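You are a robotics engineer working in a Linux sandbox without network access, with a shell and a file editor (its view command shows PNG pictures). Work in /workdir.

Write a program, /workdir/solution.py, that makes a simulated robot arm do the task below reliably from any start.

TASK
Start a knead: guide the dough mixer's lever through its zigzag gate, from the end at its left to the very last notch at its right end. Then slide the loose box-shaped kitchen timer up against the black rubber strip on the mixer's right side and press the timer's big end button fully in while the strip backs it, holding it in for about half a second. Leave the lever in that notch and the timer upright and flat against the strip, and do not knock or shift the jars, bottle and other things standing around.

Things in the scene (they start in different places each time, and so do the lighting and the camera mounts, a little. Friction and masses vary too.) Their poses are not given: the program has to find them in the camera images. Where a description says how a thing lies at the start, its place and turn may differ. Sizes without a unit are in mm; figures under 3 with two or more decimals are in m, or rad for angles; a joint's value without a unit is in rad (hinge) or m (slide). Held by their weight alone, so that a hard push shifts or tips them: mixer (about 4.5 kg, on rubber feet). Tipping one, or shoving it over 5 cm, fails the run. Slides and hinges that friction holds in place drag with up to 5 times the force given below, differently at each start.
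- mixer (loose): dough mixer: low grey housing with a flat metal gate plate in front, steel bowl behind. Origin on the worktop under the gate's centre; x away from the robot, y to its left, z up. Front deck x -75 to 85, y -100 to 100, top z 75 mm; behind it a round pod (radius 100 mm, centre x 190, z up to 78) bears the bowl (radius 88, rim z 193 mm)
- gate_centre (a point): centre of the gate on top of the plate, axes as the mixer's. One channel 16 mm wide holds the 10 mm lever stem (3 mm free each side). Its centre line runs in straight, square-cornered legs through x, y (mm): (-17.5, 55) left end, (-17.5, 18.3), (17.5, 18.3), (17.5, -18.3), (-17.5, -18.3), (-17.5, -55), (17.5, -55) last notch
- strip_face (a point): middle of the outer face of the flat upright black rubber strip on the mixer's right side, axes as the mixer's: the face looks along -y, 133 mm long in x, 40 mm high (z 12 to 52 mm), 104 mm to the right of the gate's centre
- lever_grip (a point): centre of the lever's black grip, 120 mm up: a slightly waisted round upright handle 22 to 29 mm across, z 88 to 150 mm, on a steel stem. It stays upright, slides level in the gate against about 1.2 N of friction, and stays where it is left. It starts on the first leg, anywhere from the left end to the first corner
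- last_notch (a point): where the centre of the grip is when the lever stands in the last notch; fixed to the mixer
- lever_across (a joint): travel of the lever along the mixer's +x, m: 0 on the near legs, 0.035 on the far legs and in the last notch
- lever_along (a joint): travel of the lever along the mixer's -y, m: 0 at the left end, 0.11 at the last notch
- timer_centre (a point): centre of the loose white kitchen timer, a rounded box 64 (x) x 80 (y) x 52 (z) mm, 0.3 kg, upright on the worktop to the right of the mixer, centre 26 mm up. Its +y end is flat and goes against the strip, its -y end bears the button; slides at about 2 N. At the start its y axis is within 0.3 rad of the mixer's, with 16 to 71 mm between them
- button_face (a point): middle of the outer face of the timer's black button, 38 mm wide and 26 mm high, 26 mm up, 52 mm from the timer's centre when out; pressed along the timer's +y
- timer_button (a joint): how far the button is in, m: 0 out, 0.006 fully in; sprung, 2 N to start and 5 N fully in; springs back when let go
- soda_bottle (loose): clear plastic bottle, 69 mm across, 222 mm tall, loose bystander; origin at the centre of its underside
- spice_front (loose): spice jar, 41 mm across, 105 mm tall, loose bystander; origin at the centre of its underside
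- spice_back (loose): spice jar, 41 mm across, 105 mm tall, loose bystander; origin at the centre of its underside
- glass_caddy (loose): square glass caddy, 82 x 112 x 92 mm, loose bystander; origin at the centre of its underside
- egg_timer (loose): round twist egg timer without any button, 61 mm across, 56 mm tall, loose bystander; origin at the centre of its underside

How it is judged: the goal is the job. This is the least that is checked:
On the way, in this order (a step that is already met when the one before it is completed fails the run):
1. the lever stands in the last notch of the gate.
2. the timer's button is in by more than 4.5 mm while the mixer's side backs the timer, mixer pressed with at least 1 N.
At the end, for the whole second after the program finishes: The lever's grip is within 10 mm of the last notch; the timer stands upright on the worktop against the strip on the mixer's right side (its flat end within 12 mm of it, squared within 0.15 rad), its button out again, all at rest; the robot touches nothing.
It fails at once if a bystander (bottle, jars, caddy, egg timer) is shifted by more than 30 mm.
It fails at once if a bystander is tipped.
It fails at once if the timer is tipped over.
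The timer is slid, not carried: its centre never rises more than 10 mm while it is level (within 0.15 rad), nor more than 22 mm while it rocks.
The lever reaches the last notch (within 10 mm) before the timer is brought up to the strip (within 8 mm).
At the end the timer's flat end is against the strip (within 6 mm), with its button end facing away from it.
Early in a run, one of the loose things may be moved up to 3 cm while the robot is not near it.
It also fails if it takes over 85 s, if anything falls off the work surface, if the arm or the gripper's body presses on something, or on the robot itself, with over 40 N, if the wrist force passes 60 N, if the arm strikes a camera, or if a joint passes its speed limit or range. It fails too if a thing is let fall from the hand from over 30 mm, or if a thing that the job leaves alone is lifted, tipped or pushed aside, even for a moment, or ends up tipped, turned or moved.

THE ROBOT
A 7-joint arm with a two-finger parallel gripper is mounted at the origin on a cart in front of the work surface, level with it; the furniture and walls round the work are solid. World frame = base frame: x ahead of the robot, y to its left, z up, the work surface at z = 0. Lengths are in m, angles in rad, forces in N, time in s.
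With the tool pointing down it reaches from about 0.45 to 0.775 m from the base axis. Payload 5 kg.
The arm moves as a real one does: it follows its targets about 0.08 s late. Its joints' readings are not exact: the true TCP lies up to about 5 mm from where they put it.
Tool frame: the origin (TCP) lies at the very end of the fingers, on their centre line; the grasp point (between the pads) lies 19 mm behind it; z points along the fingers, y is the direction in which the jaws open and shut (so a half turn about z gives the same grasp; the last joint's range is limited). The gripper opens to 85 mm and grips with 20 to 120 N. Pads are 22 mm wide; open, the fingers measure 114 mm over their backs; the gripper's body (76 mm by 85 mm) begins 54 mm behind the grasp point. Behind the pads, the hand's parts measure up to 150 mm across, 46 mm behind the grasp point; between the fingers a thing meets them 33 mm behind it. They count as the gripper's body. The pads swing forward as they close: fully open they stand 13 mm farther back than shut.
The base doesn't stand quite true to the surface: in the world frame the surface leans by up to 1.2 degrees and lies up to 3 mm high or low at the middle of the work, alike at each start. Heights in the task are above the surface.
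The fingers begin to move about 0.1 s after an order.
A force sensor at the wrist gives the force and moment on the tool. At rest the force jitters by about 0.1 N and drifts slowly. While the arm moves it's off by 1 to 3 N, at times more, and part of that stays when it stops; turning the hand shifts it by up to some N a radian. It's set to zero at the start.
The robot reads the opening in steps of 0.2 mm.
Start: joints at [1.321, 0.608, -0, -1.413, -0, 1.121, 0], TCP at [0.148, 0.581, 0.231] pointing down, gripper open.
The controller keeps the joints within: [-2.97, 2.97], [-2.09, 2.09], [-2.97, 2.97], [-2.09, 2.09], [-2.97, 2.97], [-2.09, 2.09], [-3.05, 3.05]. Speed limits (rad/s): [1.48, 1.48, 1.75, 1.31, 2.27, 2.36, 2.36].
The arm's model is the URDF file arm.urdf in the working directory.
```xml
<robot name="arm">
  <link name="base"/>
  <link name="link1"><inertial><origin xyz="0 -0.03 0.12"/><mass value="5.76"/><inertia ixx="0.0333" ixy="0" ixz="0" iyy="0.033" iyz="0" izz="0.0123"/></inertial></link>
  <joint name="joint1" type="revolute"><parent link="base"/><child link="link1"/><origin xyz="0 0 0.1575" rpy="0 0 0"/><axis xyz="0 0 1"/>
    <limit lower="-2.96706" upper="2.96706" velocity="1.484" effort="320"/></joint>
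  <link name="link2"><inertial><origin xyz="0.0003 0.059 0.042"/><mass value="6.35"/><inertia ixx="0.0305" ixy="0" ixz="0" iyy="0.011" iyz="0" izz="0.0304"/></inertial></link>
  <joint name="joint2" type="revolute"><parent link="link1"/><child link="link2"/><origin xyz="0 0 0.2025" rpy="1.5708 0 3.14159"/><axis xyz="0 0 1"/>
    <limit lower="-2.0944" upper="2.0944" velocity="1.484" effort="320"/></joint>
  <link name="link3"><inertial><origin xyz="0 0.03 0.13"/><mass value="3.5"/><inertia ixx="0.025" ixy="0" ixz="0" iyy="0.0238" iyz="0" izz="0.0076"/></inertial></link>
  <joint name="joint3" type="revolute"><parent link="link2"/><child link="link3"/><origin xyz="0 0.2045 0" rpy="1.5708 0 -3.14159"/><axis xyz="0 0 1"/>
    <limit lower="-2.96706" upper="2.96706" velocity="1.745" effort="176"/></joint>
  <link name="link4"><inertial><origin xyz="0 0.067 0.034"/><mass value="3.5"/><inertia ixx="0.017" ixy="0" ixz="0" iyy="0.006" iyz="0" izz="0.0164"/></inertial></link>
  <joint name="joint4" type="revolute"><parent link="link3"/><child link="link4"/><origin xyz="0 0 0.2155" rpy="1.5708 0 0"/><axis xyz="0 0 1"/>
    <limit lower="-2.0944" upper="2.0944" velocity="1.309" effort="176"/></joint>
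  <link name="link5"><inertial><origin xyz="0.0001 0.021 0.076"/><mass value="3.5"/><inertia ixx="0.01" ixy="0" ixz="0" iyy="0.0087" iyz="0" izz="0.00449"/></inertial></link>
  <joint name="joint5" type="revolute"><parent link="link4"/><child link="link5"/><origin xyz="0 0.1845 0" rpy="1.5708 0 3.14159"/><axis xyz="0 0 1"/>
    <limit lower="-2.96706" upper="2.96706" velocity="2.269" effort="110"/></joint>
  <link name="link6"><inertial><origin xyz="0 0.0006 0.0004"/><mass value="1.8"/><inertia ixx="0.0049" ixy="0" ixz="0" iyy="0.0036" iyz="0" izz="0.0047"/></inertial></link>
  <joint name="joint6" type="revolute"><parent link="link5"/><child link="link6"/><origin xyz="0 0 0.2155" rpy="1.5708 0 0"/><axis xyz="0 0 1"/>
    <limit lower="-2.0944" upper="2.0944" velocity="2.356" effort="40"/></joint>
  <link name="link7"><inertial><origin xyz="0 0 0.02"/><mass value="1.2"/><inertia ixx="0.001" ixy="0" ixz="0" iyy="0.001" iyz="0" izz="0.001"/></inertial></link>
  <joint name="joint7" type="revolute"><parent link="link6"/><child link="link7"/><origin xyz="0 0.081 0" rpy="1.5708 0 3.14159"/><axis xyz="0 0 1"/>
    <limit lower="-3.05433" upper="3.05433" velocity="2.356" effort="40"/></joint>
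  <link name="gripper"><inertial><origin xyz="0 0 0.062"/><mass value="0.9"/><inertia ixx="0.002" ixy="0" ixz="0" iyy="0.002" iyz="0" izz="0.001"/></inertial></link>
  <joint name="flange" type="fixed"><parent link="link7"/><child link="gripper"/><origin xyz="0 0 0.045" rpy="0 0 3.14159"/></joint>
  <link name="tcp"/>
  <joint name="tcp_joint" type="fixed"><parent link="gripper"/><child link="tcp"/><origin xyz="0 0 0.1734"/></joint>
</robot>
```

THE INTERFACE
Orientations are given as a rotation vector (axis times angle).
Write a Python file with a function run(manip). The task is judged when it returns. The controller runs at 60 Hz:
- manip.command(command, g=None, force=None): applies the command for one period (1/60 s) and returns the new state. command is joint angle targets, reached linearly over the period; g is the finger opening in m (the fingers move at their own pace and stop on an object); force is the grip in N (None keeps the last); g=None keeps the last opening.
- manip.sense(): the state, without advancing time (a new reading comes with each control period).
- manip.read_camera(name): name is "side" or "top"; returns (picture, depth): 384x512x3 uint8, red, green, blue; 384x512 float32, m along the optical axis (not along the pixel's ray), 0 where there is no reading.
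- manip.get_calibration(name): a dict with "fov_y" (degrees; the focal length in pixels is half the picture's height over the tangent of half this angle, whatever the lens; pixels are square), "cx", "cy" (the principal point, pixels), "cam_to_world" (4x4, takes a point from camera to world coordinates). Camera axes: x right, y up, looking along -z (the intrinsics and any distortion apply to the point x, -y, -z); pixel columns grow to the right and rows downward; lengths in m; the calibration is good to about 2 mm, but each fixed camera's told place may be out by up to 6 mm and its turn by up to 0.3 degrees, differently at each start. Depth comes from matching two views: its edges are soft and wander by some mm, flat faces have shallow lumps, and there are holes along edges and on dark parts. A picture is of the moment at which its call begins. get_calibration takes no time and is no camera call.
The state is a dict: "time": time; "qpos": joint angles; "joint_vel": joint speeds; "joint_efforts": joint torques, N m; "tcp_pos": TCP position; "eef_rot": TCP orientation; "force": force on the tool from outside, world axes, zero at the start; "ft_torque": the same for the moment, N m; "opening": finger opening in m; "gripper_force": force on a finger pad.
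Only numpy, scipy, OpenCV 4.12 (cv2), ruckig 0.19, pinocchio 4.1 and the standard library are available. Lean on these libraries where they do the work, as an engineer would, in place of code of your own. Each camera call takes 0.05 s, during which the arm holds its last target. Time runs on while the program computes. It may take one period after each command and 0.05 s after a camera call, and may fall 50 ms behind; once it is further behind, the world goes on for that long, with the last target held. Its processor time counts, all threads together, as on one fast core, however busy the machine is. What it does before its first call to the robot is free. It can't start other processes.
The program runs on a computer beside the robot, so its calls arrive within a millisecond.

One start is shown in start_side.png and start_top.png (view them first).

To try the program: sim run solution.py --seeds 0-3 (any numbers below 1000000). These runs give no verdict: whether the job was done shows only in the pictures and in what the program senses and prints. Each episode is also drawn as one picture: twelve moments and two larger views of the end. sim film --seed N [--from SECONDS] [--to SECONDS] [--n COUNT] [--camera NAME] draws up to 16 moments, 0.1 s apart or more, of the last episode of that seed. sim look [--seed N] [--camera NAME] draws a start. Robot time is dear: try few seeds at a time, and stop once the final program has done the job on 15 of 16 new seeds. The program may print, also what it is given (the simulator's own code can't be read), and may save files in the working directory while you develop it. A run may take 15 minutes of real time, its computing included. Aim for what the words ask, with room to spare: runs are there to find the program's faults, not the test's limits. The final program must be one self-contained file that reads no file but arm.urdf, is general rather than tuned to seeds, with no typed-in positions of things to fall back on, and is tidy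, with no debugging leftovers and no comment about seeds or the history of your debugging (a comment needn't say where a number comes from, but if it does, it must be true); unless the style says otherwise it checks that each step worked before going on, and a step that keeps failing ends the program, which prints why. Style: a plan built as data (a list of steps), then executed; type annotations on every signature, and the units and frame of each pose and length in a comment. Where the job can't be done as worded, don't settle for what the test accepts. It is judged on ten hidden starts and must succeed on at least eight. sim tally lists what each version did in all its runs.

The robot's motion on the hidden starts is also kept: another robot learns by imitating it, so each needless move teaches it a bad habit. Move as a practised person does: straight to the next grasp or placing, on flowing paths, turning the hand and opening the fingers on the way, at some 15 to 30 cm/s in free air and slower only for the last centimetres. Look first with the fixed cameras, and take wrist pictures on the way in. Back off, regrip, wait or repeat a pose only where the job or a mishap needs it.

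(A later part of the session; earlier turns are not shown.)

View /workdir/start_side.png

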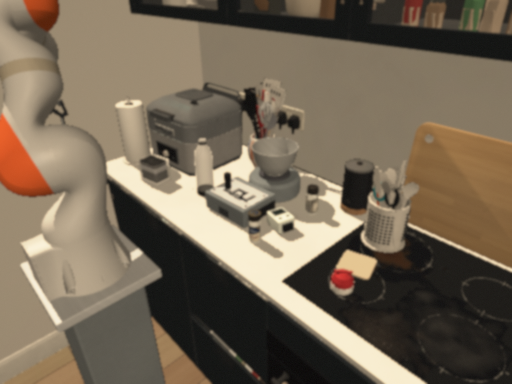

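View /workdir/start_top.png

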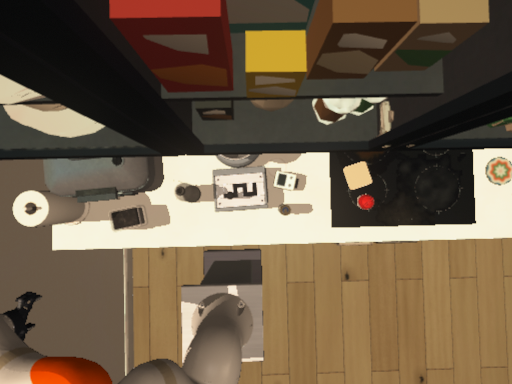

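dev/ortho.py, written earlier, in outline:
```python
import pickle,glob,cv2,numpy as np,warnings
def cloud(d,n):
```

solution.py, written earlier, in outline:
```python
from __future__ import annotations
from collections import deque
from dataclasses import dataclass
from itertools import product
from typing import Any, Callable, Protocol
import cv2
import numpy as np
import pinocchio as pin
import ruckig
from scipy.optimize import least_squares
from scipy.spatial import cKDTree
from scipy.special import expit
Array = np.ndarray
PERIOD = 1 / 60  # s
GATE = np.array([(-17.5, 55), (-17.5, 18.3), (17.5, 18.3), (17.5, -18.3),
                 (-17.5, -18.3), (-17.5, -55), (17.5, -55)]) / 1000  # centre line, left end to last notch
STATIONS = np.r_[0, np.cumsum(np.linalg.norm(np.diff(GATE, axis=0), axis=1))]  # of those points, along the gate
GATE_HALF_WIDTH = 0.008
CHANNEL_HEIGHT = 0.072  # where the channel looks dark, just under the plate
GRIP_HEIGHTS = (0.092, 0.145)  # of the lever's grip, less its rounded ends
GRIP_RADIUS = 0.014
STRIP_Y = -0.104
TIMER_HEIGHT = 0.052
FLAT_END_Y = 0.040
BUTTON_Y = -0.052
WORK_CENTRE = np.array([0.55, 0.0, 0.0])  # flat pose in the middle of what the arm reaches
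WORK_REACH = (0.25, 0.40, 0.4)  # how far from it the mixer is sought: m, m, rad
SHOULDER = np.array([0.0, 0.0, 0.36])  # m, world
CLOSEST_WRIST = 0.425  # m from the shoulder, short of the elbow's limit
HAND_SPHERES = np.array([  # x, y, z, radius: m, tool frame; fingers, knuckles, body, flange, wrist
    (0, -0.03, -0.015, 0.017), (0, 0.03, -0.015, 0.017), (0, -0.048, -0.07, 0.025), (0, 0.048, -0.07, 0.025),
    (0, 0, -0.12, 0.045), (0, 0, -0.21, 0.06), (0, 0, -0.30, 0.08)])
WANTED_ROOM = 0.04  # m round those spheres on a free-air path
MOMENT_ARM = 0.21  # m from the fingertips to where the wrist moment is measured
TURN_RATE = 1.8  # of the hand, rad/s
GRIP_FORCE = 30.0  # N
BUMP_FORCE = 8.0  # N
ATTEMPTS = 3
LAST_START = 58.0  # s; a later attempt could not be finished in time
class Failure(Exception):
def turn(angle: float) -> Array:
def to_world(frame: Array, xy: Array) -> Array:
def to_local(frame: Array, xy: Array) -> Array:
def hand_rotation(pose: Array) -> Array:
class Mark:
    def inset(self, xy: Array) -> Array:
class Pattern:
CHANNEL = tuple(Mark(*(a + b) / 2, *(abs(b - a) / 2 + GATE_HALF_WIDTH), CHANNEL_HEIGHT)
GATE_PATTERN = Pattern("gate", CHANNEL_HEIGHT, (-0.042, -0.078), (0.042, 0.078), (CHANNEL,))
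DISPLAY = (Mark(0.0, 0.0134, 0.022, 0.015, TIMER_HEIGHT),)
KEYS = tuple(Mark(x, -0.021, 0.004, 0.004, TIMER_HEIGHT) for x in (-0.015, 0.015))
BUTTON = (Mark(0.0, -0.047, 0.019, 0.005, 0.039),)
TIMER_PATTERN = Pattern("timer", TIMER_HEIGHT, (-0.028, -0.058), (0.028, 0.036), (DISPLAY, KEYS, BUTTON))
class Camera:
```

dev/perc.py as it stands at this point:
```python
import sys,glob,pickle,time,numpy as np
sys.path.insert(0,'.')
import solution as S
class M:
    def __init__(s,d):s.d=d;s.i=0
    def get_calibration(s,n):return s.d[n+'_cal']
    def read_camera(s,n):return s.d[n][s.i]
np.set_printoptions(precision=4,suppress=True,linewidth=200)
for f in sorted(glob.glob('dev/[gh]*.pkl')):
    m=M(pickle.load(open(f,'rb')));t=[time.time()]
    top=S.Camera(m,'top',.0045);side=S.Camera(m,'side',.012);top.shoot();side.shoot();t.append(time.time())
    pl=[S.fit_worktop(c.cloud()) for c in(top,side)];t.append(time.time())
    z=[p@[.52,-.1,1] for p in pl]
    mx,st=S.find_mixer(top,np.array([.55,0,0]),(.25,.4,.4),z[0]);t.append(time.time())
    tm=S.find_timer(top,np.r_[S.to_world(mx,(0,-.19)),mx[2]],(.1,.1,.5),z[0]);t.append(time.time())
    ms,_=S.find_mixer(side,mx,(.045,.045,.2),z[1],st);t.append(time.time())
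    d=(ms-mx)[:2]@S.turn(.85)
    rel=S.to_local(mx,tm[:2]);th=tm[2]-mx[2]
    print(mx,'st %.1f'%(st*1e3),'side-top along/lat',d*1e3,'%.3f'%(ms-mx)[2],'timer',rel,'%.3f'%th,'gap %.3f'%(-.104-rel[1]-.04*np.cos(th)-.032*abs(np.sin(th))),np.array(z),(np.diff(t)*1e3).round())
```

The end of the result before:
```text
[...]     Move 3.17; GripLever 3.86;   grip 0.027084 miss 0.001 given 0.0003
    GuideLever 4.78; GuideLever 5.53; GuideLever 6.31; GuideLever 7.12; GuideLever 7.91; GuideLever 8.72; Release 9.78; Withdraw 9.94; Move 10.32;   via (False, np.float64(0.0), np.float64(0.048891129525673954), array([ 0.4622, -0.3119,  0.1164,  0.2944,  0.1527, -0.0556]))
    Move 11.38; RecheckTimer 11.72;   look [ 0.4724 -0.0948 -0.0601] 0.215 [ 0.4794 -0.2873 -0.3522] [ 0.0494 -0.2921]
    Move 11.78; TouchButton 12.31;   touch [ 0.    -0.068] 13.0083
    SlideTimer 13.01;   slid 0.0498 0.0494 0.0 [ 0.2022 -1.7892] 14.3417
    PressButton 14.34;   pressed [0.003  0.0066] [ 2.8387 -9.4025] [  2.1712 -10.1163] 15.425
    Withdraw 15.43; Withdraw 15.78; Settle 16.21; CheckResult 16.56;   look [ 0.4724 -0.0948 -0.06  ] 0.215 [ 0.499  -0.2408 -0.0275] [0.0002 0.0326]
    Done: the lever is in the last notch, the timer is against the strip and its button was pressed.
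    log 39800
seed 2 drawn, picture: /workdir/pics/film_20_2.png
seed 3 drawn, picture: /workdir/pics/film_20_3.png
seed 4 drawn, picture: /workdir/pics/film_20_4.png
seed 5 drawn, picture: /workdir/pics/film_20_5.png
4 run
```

```bash
cd /workdir; cat > dev/t.py <<'E'
import pickle,numpy as np,cv2,sys
sys.path[:0]=['.','dev'];import solution as S
from ortho import ortho
rows=[]
for nm in('71726','88715','93373','39800'):
    log,pics,cal=pickle.load(open('dev/log_%s.pk'%nm,'rb'))
    class Mm:
        def get_calibration(s,n):return cal[n]
        def read_camera(s,n):return pics[0 if n=='top' else 1][2]
    sc=S.Scene(Mm());sc.survey(np.zeros((1,3)))
    c=S.to_world(sc.mixer,(0,-.03))
    a,b=[ortho(pics[k][2][0],cal['top'],c,sc.mixer[2],sc.top_floor+.076,.15,.1,.0006)[:330,:500] for k in(0,-1)]
    rows.append(np.hstack([a,b,cv2.absdiff(a,b)*2]))
cv2.imwrite('dev/o.png',np.vstack(rows)[...,::-1])
E
python dev/t.py; python dev/plot.py 88715 2.5 16
```

View /workdir/dev/o.png

View /workdir/dev/p.png

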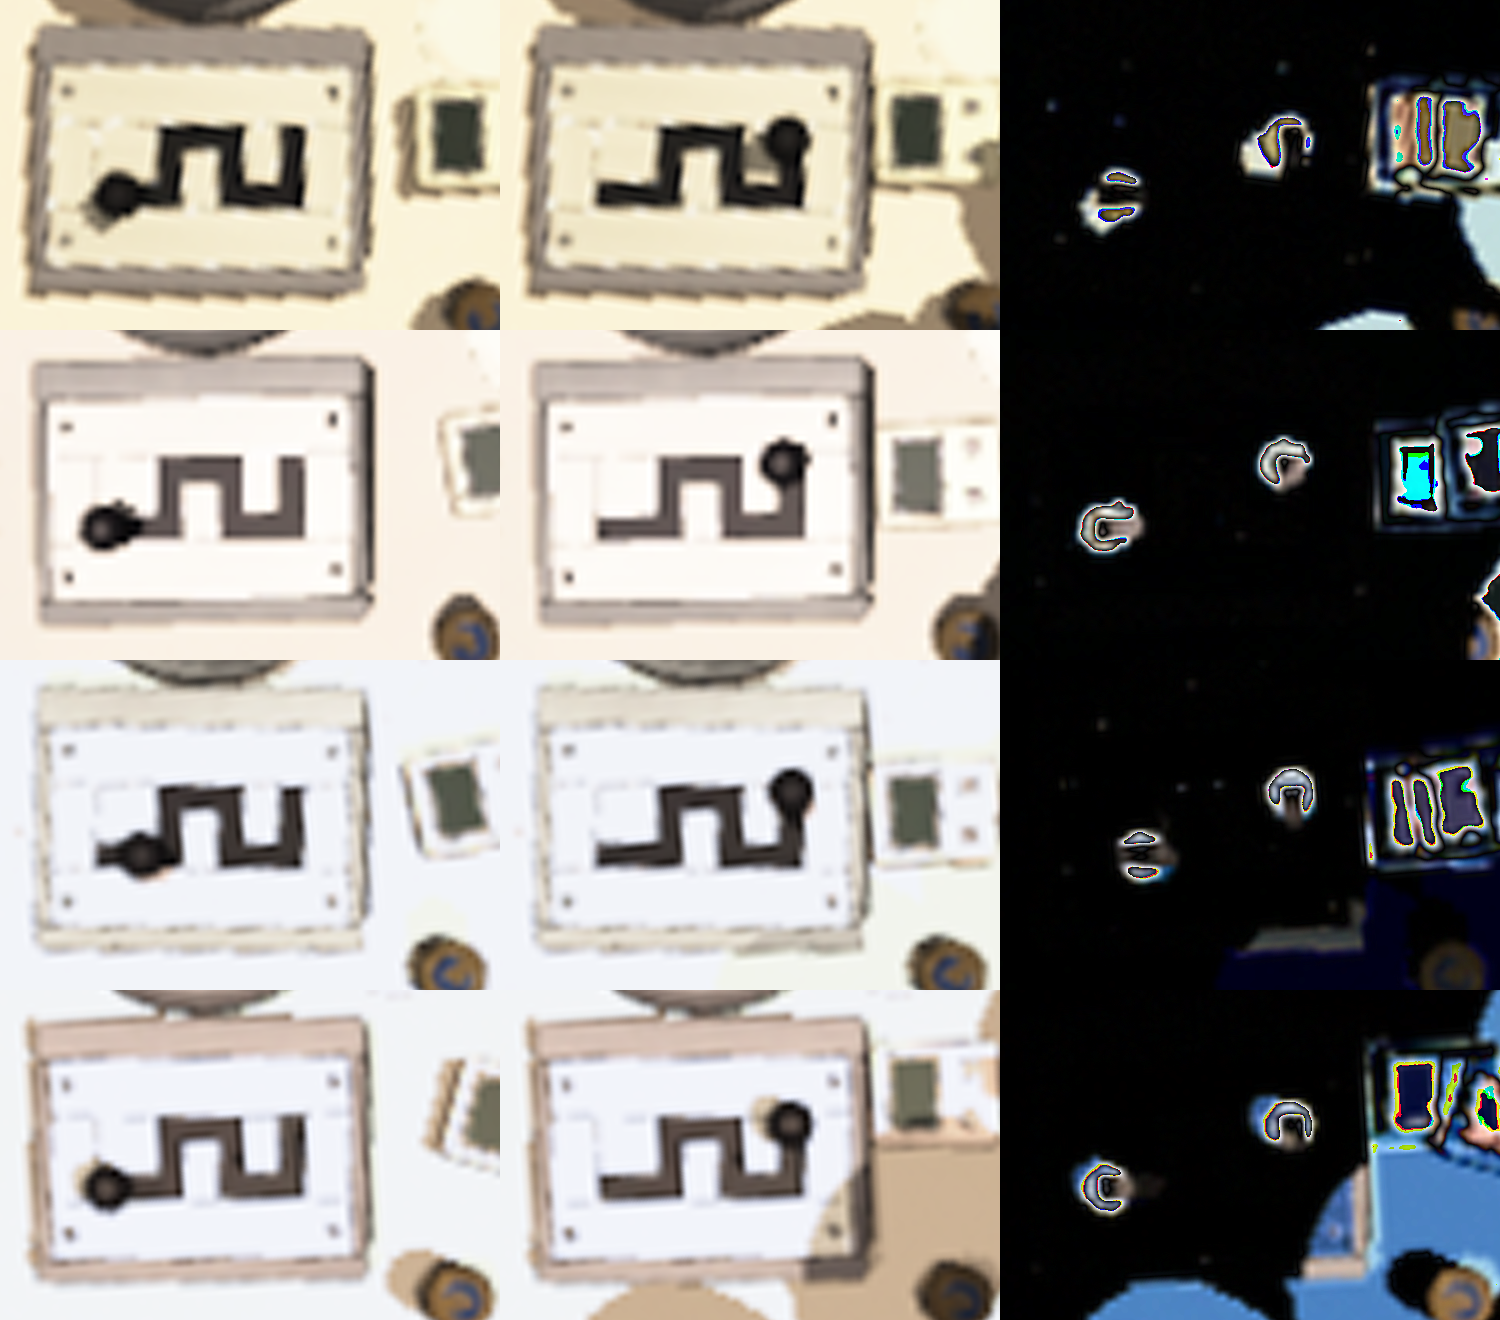

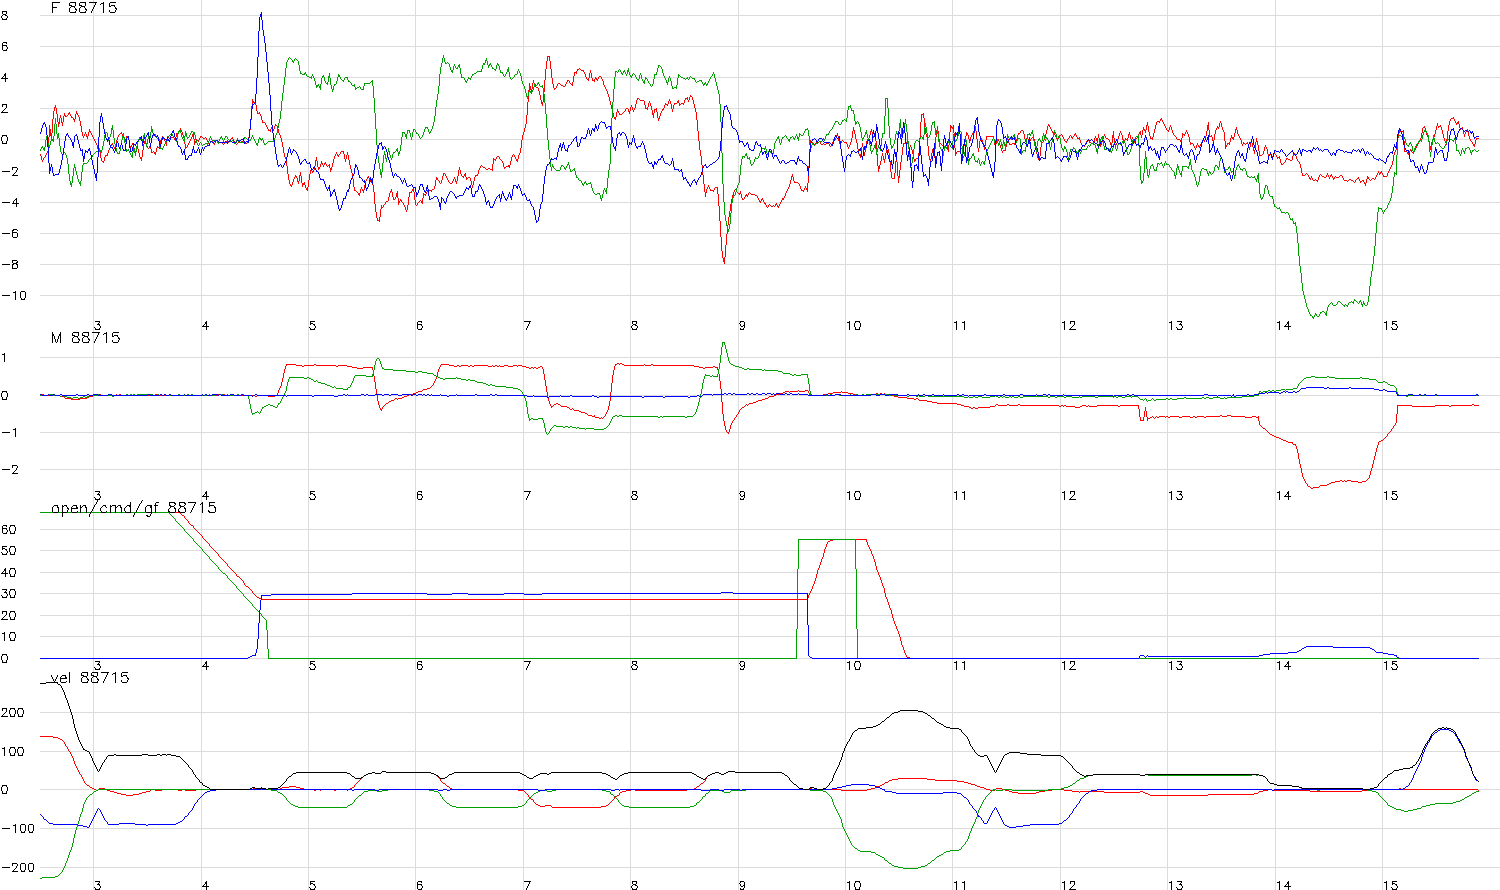

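```bash
cd /workdir; cat > dev/learn2.py <<'E'
import pickle,numpy as np,cv2,sys,glob
sys.path[:0]=['.','dev'];import solution as S
from scipy.optimize import least_squares
np.set_printoptions(precision=4,suppress=True,linewidth=200)
items=[]
def add(cal,pic):
    class Mm:
        def get_calibration(s,n):return cal
        def read_camera(s,n):return pic
    c=S.Camera(Mm(),'top',.0045);c.shoot();fl=S.fit_worktop(c.cloud())@[.55,0,1]
    mx,st=S.find_mixer(c,S.WORK_CENTRE,S.WORK_REACH,fl)
    big=S.Pattern('g',.076,(-.068,-.096),(.068,.096),())
    items.append([S.Patch.cut(c,big,mx,fl),np.r_[mx,S.gate_point(st)],mx,st])
for f in sorted(glob.glob('dev/[gh]*.pkl')):
    d=pickle.load(open(f,'rb'));add(d['top_cal'],d['top'][0])
for nm in('71726','36594','88715','93373','39800'):
    log,pics,cal=pickle.load(open('dev/log_%s.pk'%nm,'rb'));add(cal['top'],pics[0][2]);add(cal['top'],pics[-1][2])
g=np.array([.0615,.090,.045,.080,.003,.014,.145,.008])
def res(P,p,g):
    S.GRIP_RADIUS=g[5];S.GRIP_HEIGHTS=(.092,g[6])
    ch=tuple(S.Mark(*(a+b)/2,*(abs(b-a)/2+g[7]),.072) for a,b in zip(S.GATE,S.GATE[1:]))
    grip=P.lever_cover(S.to_world(p[:3],p[3:]))
    return P.misfit([P.cover(ch,p[:3])*(1-grip),grip,1-P.cover((S.Mark(0,0,g[0],g[1],.076),),p[:3]),P.cover(tuple(S.Mark(a*g[2],b*g[3],g[4],g[4],.076) for a in(-1,1) for b in(-1,1)),p[:3])])
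for it in range(3):
    for I in items:I[1]=least_squares(lambda p:res(I[0],p,g),I[1],x_scale=[.003,.003,.08,.003,.003],loss='soft_l1',f_scale=.1).x
    g=least_squares(lambda g:np.concatenate([res(I[0],I[1],g) for I in items]),g,x_scale=.003,loss='soft_l1',f_scale=.1,max_nfev=8).x;print(g)
for I in items:print(I[1],I[1][:3]-I[2],I[1][3:]-S.gate_point(I[3]))
E
python dev/learn2.py
```

```text
[0.06   0.0902 0.0449 0.08   0.0016 0.0121 0.1612 0.0066]
[0.06   0.0903 0.045  0.08   0.0012 0.0119 0.159  0.0066]
[0.06   0.0903 0.045  0.08   0.0012 0.012  0.1547 0.0066]
[ 0.5382 -0.0881 -0.1365 -0.0168  0.025 ] [ 0.0004 -0.     -0.0078] [-0.0026  0.0067]
[ 0.4948 -0.0564  0.1106 -0.0175  0.0442] [ 0.0004 -0.0001 -0.0069] [-0.     -0.0023]
[ 0.5028 -0.027   0.0118 -0.0161  0.0495] [-0.0006 -0.0002  0.0213] [0.0014 0.001 ]
[ 0.5552 -0.0546 -0.1137 -0.0173  0.0319] [-0.0002 -0.0001  0.0071] [0.0002 0.0014]
[ 0.4721 -0.0955 -0.0702 -0.0164  0.0524] [-0.0005 -0.0005  0.0115] [0.0011 0.0009]
[ 0.4666 -0.0782 -0.0422 -0.0175  0.0203] [ 0.0004  0.0001 -0.0009] [ 0.     -0.0017]
[ 0.5077 -0.1168 -0.1241 -0.0168  0.0327] [ 0.0002 -0.0001 -0.0044] [ 0.0007 -0.    ]
[ 0.4514 -0.1325 -0.0763 -0.0169  0.0441] [-0.0001 -0.      0.0097] [ 0.0006 -0.0001]
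[ 0.5185 -0.1577 -0.1045 -0.0176  0.0375] [-0.0002 -0.0002  0.0003] [-0.0001 -0.0002]
[ 0.4587  0.0494  0.0655 -0.0162  0.0212] [-0.     -0.0002  0.0023] [ 0.0013 -0.0008]
[ 0.5485 -0.0825 -0.1304 -0.0173  0.0491] [-0.0001 -0.0002 -0.0067] [0.0002 0.0006]
[ 0.5214 -0.067   0.0576 -0.0177  0.0284] [ 0.0001  0.0002 -0.005 ] [-0.0002  0.0006]
[ 0.4906 -0.0214 -0.0981 -0.0171  0.041 ] [ 0.0001 -0.     -0.0061] [0.0004 0.0002]
[ 0.5058 -0.1241 -0.0723 -0.0165  0.052 ] [-0.0001 -0.0007  0.0104] [0.001  0.0012]
[ 0.4948 -0.0564  0.1107 -0.0175  0.0441] [ 0.0005 -0.0001 -0.0081] [-0.     -0.0024]
[ 0.4948 -0.0563  0.1091  0.0152 -0.0522] [ 0.0004 -0.0004 -0.0043] [0.0007 0.0028]
[ 0.5552 -0.0546 -0.1137 -0.0173  0.0319] [-0.0002 -0.0001  0.0075] [0.0002 0.0014]
[ 0.5552 -0.0547 -0.1161  0.0166 -0.0514] [-0.0005 -0.0009 -0.0189] [0.0026 0.0036]
[ 0.5028 -0.027   0.0119 -0.0162  0.0495] [-0.0006 -0.0002  0.0212] [0.0013 0.001 ]
[ 0.5028 -0.027   0.0119  0.0185 -0.0525] [ 0.0001 -0.001  -0.0075] [0.001  0.0025]
[ 0.5077 -0.1168 -0.1241 -0.0168  0.0327] [ 0.0002 -0.0001 -0.0043] [ 0.0007 -0.0001]
[ 0.5078 -0.1169 -0.1245  0.0199 -0.052 ] [-0.0002 -0.0005 -0.0203] [0.0024 0.003 ]
[ 0.4721 -0.0955 -0.0701 -0.0164  0.0524] [-0.0005 -0.0005  0.0111] [0.0011 0.0009]
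[ 0.4721 -0.0955 -0.0703  0.019  -0.0519] [-0.0003 -0.0007 -0.0103] [0.0015 0.0031]
```

```bash
cd /workdir; cat > dev/t.py <<'E'
import pickle,numpy as np,cv2,sys
sys.path[:0]=['.','dev'];import solution as S, pinocchio as pin
np.set_printoptions(precision=2,suppress=True,linewidth=200)
model=pin.buildModelFromUrdf('arm.urdf');dat=model.createData()
for nm,yaw,ly,ex in(('88715',.0119,(-16.2,49.5),(18.5,-52.5)),('93373',-.1241,(-16.8,32.7),(19.9,-52)),('39800',-.0701,(-16.4,52.4),(19,-51.9)),('36594',-.1137,(-17.3,31.9),(16.6,-51.4)),('71726',.11,(-17.5,44.1),(15.2,-52.2))):
    log,pics,cal=pickle.load(open('dev/log_%s.pk'%nm,'rb'));R=S.turn(yaw)
    idx=[i for i,l in enumerate(log) if l[2]['gripper_force']>20 and 4<l[2]['time']<10.3];i0=idx[0]
    P=np.array([l[2]['tcp_pos'][:2]@R for l in log])*1e3
    C=[]
    for l in log: pin.framesForwardKinematics(model,dat,l[0]);C.append(dat.oMf[model.getFrameId('tcp')].translation[:2]@R*1e3)
    F=np.array([l[2]['force'][:2]@R for l in log]);M=np.array([l[2]['ft_torque'] for l in log])
    print(nm,'hand moved',P[idx[-1]]-P[i0],'cmd',C[idx[-1]]-C[i0],'lever moved',np.subtract(ex,ly))
    if nm in('88715','39800'):
      for i in idx[::9]:print('  %.2f'%log[i][2]['time'],P[i]-P[i0]+ly,C[i]-P[i],F[i-2:i+2].mean(0),M[i-3:i+3,2].mean().round(3))
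E
python dev/t.py
```

```text
88715 hand moved [  36.77 -104.  ] cmd [  37.25 -104.08] lever moved [  34.7 -102. ]
  4.56 [-16.2  49.5] [-0.14  0.  ] [ 1.51 -0.04] -0.007
  4.71 [-16.06  49.38] [ 0.17 -0.66] [0.77 0.39] -0.009
  4.86 [-15.24  46.26] [ 0.74 -3.55] [-2.61  5.2 ] -0.011
  5.01 [-14.78  39.62] [ 0.16 -3.65] [-2.53  4.14] -0.011
  5.16 [-14.9   32.86] [ 0.14 -3.65] [-1.51  3.84] -0.01
  5.31 [-15.03  26.11] [ 0.13 -3.61] [-0.83  3.98] -0.008
  5.46 [-14.42  20.47] [ 2.48 -1.16] [-3.32  3.44] -0.001
  5.61 [-8.92 19.48] [ 3.7  -0.28] [-3.19  3.02] 0.001
  5.76 [-2.26 19.07] [ 3.78 -0.01] [-3.63 -0.97] 0.013
  5.91 [ 4.49 18.98] [ 3.78 -0.07] [-4.31  0.45] 0.01
  6.06 [11.24 18.88] [ 3.78 -0.12] [-3.85  0.32] 0.004
  6.21 [17.57 18.52] [ 2.13 -1.59] [-2.69  2.86] 0.002
  6.36 [19.45 14.1 ] [ 0.28 -3.68] [-2.63  4.61] -0.002
  6.51 [19.36  7.36] [ 0.22 -3.69] [-2.57  3.96] -0.004
  6.66 [19.24  0.61] [ 0.19 -3.69] [-1.76  4.93] -0.006
  6.81 [19.14 -6.14] [ 0.15 -3.69] [-1.34  4.37] -0.004
  6.96 [ 19.03 -12.88] [-0.11 -3.37] [-1.04  4.33] -0.002
  7.11 [ 17.01 -17.21] [-3.14 -0.48] [3.48 3.28] -0.031
  7.26 [ 10.91 -17.57] [-3.78  0.05] [ 4.65 -1.1 ] -0.035
  7.41 [  4.17 -17.57] [-3.79  0.19] [ 3.61 -1.73] -0.028
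  7.56 [ -2.54 -17.47] [-3.83  0.24] [ 4.39 -2.76] -0.035
  7.71 [ -9.25 -17.38] [-3.8   0.25] [ 3.92 -3.59] -0.036
  7.86 [-14.75 -18.21] [-1.13 -2.58] [1.8  3.11] -0.034
  8.01 [-15.69 -23.89] [-0.34 -3.65] [1.99 4.24] -0.033
  8.16 [-15.85 -30.66] [-0.32 -3.64] [2.28 3.76] -0.041
  8.31 [-16.01 -37.4 ] [-0.3  -3.63] [2.03 4.3 ] -0.04
  8.46 [-16.18 -44.15] [-0.28 -3.64] [2.39 3.88] -0.032
  8.61 [-16.19 -50.7 ] [ 0.82 -2.53] [1.91 3.79] -0.029
  8.76 [-12.69 -53.35] [ 3.61 -0.37] [-3.13  4.07] 0.021
  8.91 [ -6.25 -53.89] [3.92 0.02] [-6.   -5.19] 0.033
  9.06 [  0.68 -54.24] [3.73 0.02] [-3.61 -1.19] 0.028
  9.21 [  7.43 -54.34] [ 3.73 -0.03] [-3.77 -0.85] 0.03
  9.36 [ 14.17 -54.43] [ 3.7  -0.08] [-4.22 -0.2 ] 0.032
  9.51 [ 19.74 -54.49] [ 1.17 -0.08] [-2.67  0.11] 0.023
93373 hand moved [ 41.15 -86.52] cmd [ 41.6  -86.69] lever moved [ 36.7 -84.7]
39800 hand moved [  36.72 -106.51] cmd [  37.19 -106.75] lever moved [  35.4 -104.3]
  4.72 [-16.4  52.4] [-0.14  0.01] [ 2.24 -0.03] 0.016
  4.88 [-16.28  52.33] [-0.03 -0.71] [0.97 0.33] 0.01
  5.03 [-16.    49.12] [ 0.2  -3.47] [-0.62  3.88] -0.013
  5.17 [-15.92  42.47] [ 0.06 -3.58] [-0.46  3.18] -0.01
  5.33 [-15.98  35.72] [ 0.05 -3.57] [-0.47  3.22] -0.006
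  5.47 [-16.04  28.97] [ 0.03 -3.57] [-0.42  3.21] 0.006
  5.62 [-16.04  22.35] [ 0.75 -2.61] [-0.62  2.72] 0.002
  5.78 [-12.88  19.4 ] [ 3.55 -0.26] [-3.06  2.73] 0.004
  5.92 [-6.27 19.29] [ 3.69 -0.22] [-3.28  2.75] -0.01
  6.08 [ 0.46 19.22] [ 3.71 -0.23] [-2.45  2.52] -0.003
  6.22 [ 7.2  19.15] [ 3.72 -0.23] [-3.1  2.5] -0.013
  6.38 [13.92 19.08] [ 3.42 -0.45] [-2.71  2.9 ] -0.006
  6.53 [18.22 16.88] [ 0.61 -3.29] [-1.63  3.38] -0.01
  6.67 [18.44 10.47] [ 0.31 -3.62] [-1.93  3.22] 0.001
  6.83 [18.39  3.71] [ 0.29 -3.61] [-2.3   2.79] 0.003
  6.97 [18.34 -3.04] [ 0.26 -3.61] [-1.94  3.45] -0.003
  7.12 [18.3  -9.79] [ 0.23 -3.61] [-2.33  2.76] 0.003
  7.28 [ 17.84 -15.99] [-1.71 -1.65] [0.99 1.95] 0.002
  7.42 [ 13.   -17.49] [-3.52 -0.15] [3.28 1.99] 0.002
  7.58 [  6.35 -17.46] [-3.62 -0.1 ] [2.99 1.98] 0.005
  7.72 [ -0.37 -17.42] [-3.65 -0.07] [2.99 1.67] 0.004
  7.88 [ -7.1  -17.37] [-3.67 -0.05] [3.21 1.16] 0.002
  8.03 [-13.62 -17.47] [-2.5  -1.09] [3.15 2.76] -0.007
  8.18 [-16.21 -21.34] [-0.35 -3.51] [2.84 3.23] -0.015
  8.32 [-16.34 -28.04] [-0.29 -3.56] [3.  3.5] -0.012
  8.47 [-16.43 -34.8 ] [-0.28 -3.56] [3.06 3.44] -0.015
  8.62 [-16.51 -41.55] [-0.26 -3.56] [2.97 3.78] -0.012
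  8.78 [-16.57 -48.29] [-0.16 -3.45] [3.6  3.08] -0.013
  8.93 [-15.29 -53.33] [ 2.94 -0.73] [-2.42  2.37] 0.016
  9.07 [ -9.29 -53.9 ] [ 3.69 -0.23] [-3.12  2.83] 0.013
  9.22 [ -2.55 -53.94] [ 3.7  -0.24] [-2.96  2.83] 0.015
  9.38 [  4.19 -54.  ] [ 3.7  -0.23] [-2.54  3.21] 0.018
  9.53 [ 10.94 -54.03] [ 3.71 -0.25] [-2.91  2.41] 0.015
  9.68 [ 17.53 -54.08] [ 2.67 -0.25] [-2.18  2.65] 0.008
  9.82 [ 20.26 -54.1 ] [ 0.38 -0.24] [-2.44  2.85] 0.014
36594 hand moved [ 32.25 -85.69] cmd [ 33.14 -85.72] lever moved [ 33.9 -83.3]
71726 hand moved [ 34.86 -96.79] cmd [ 35.34 -97.01] lever moved [ 32.7 -96.3]
```

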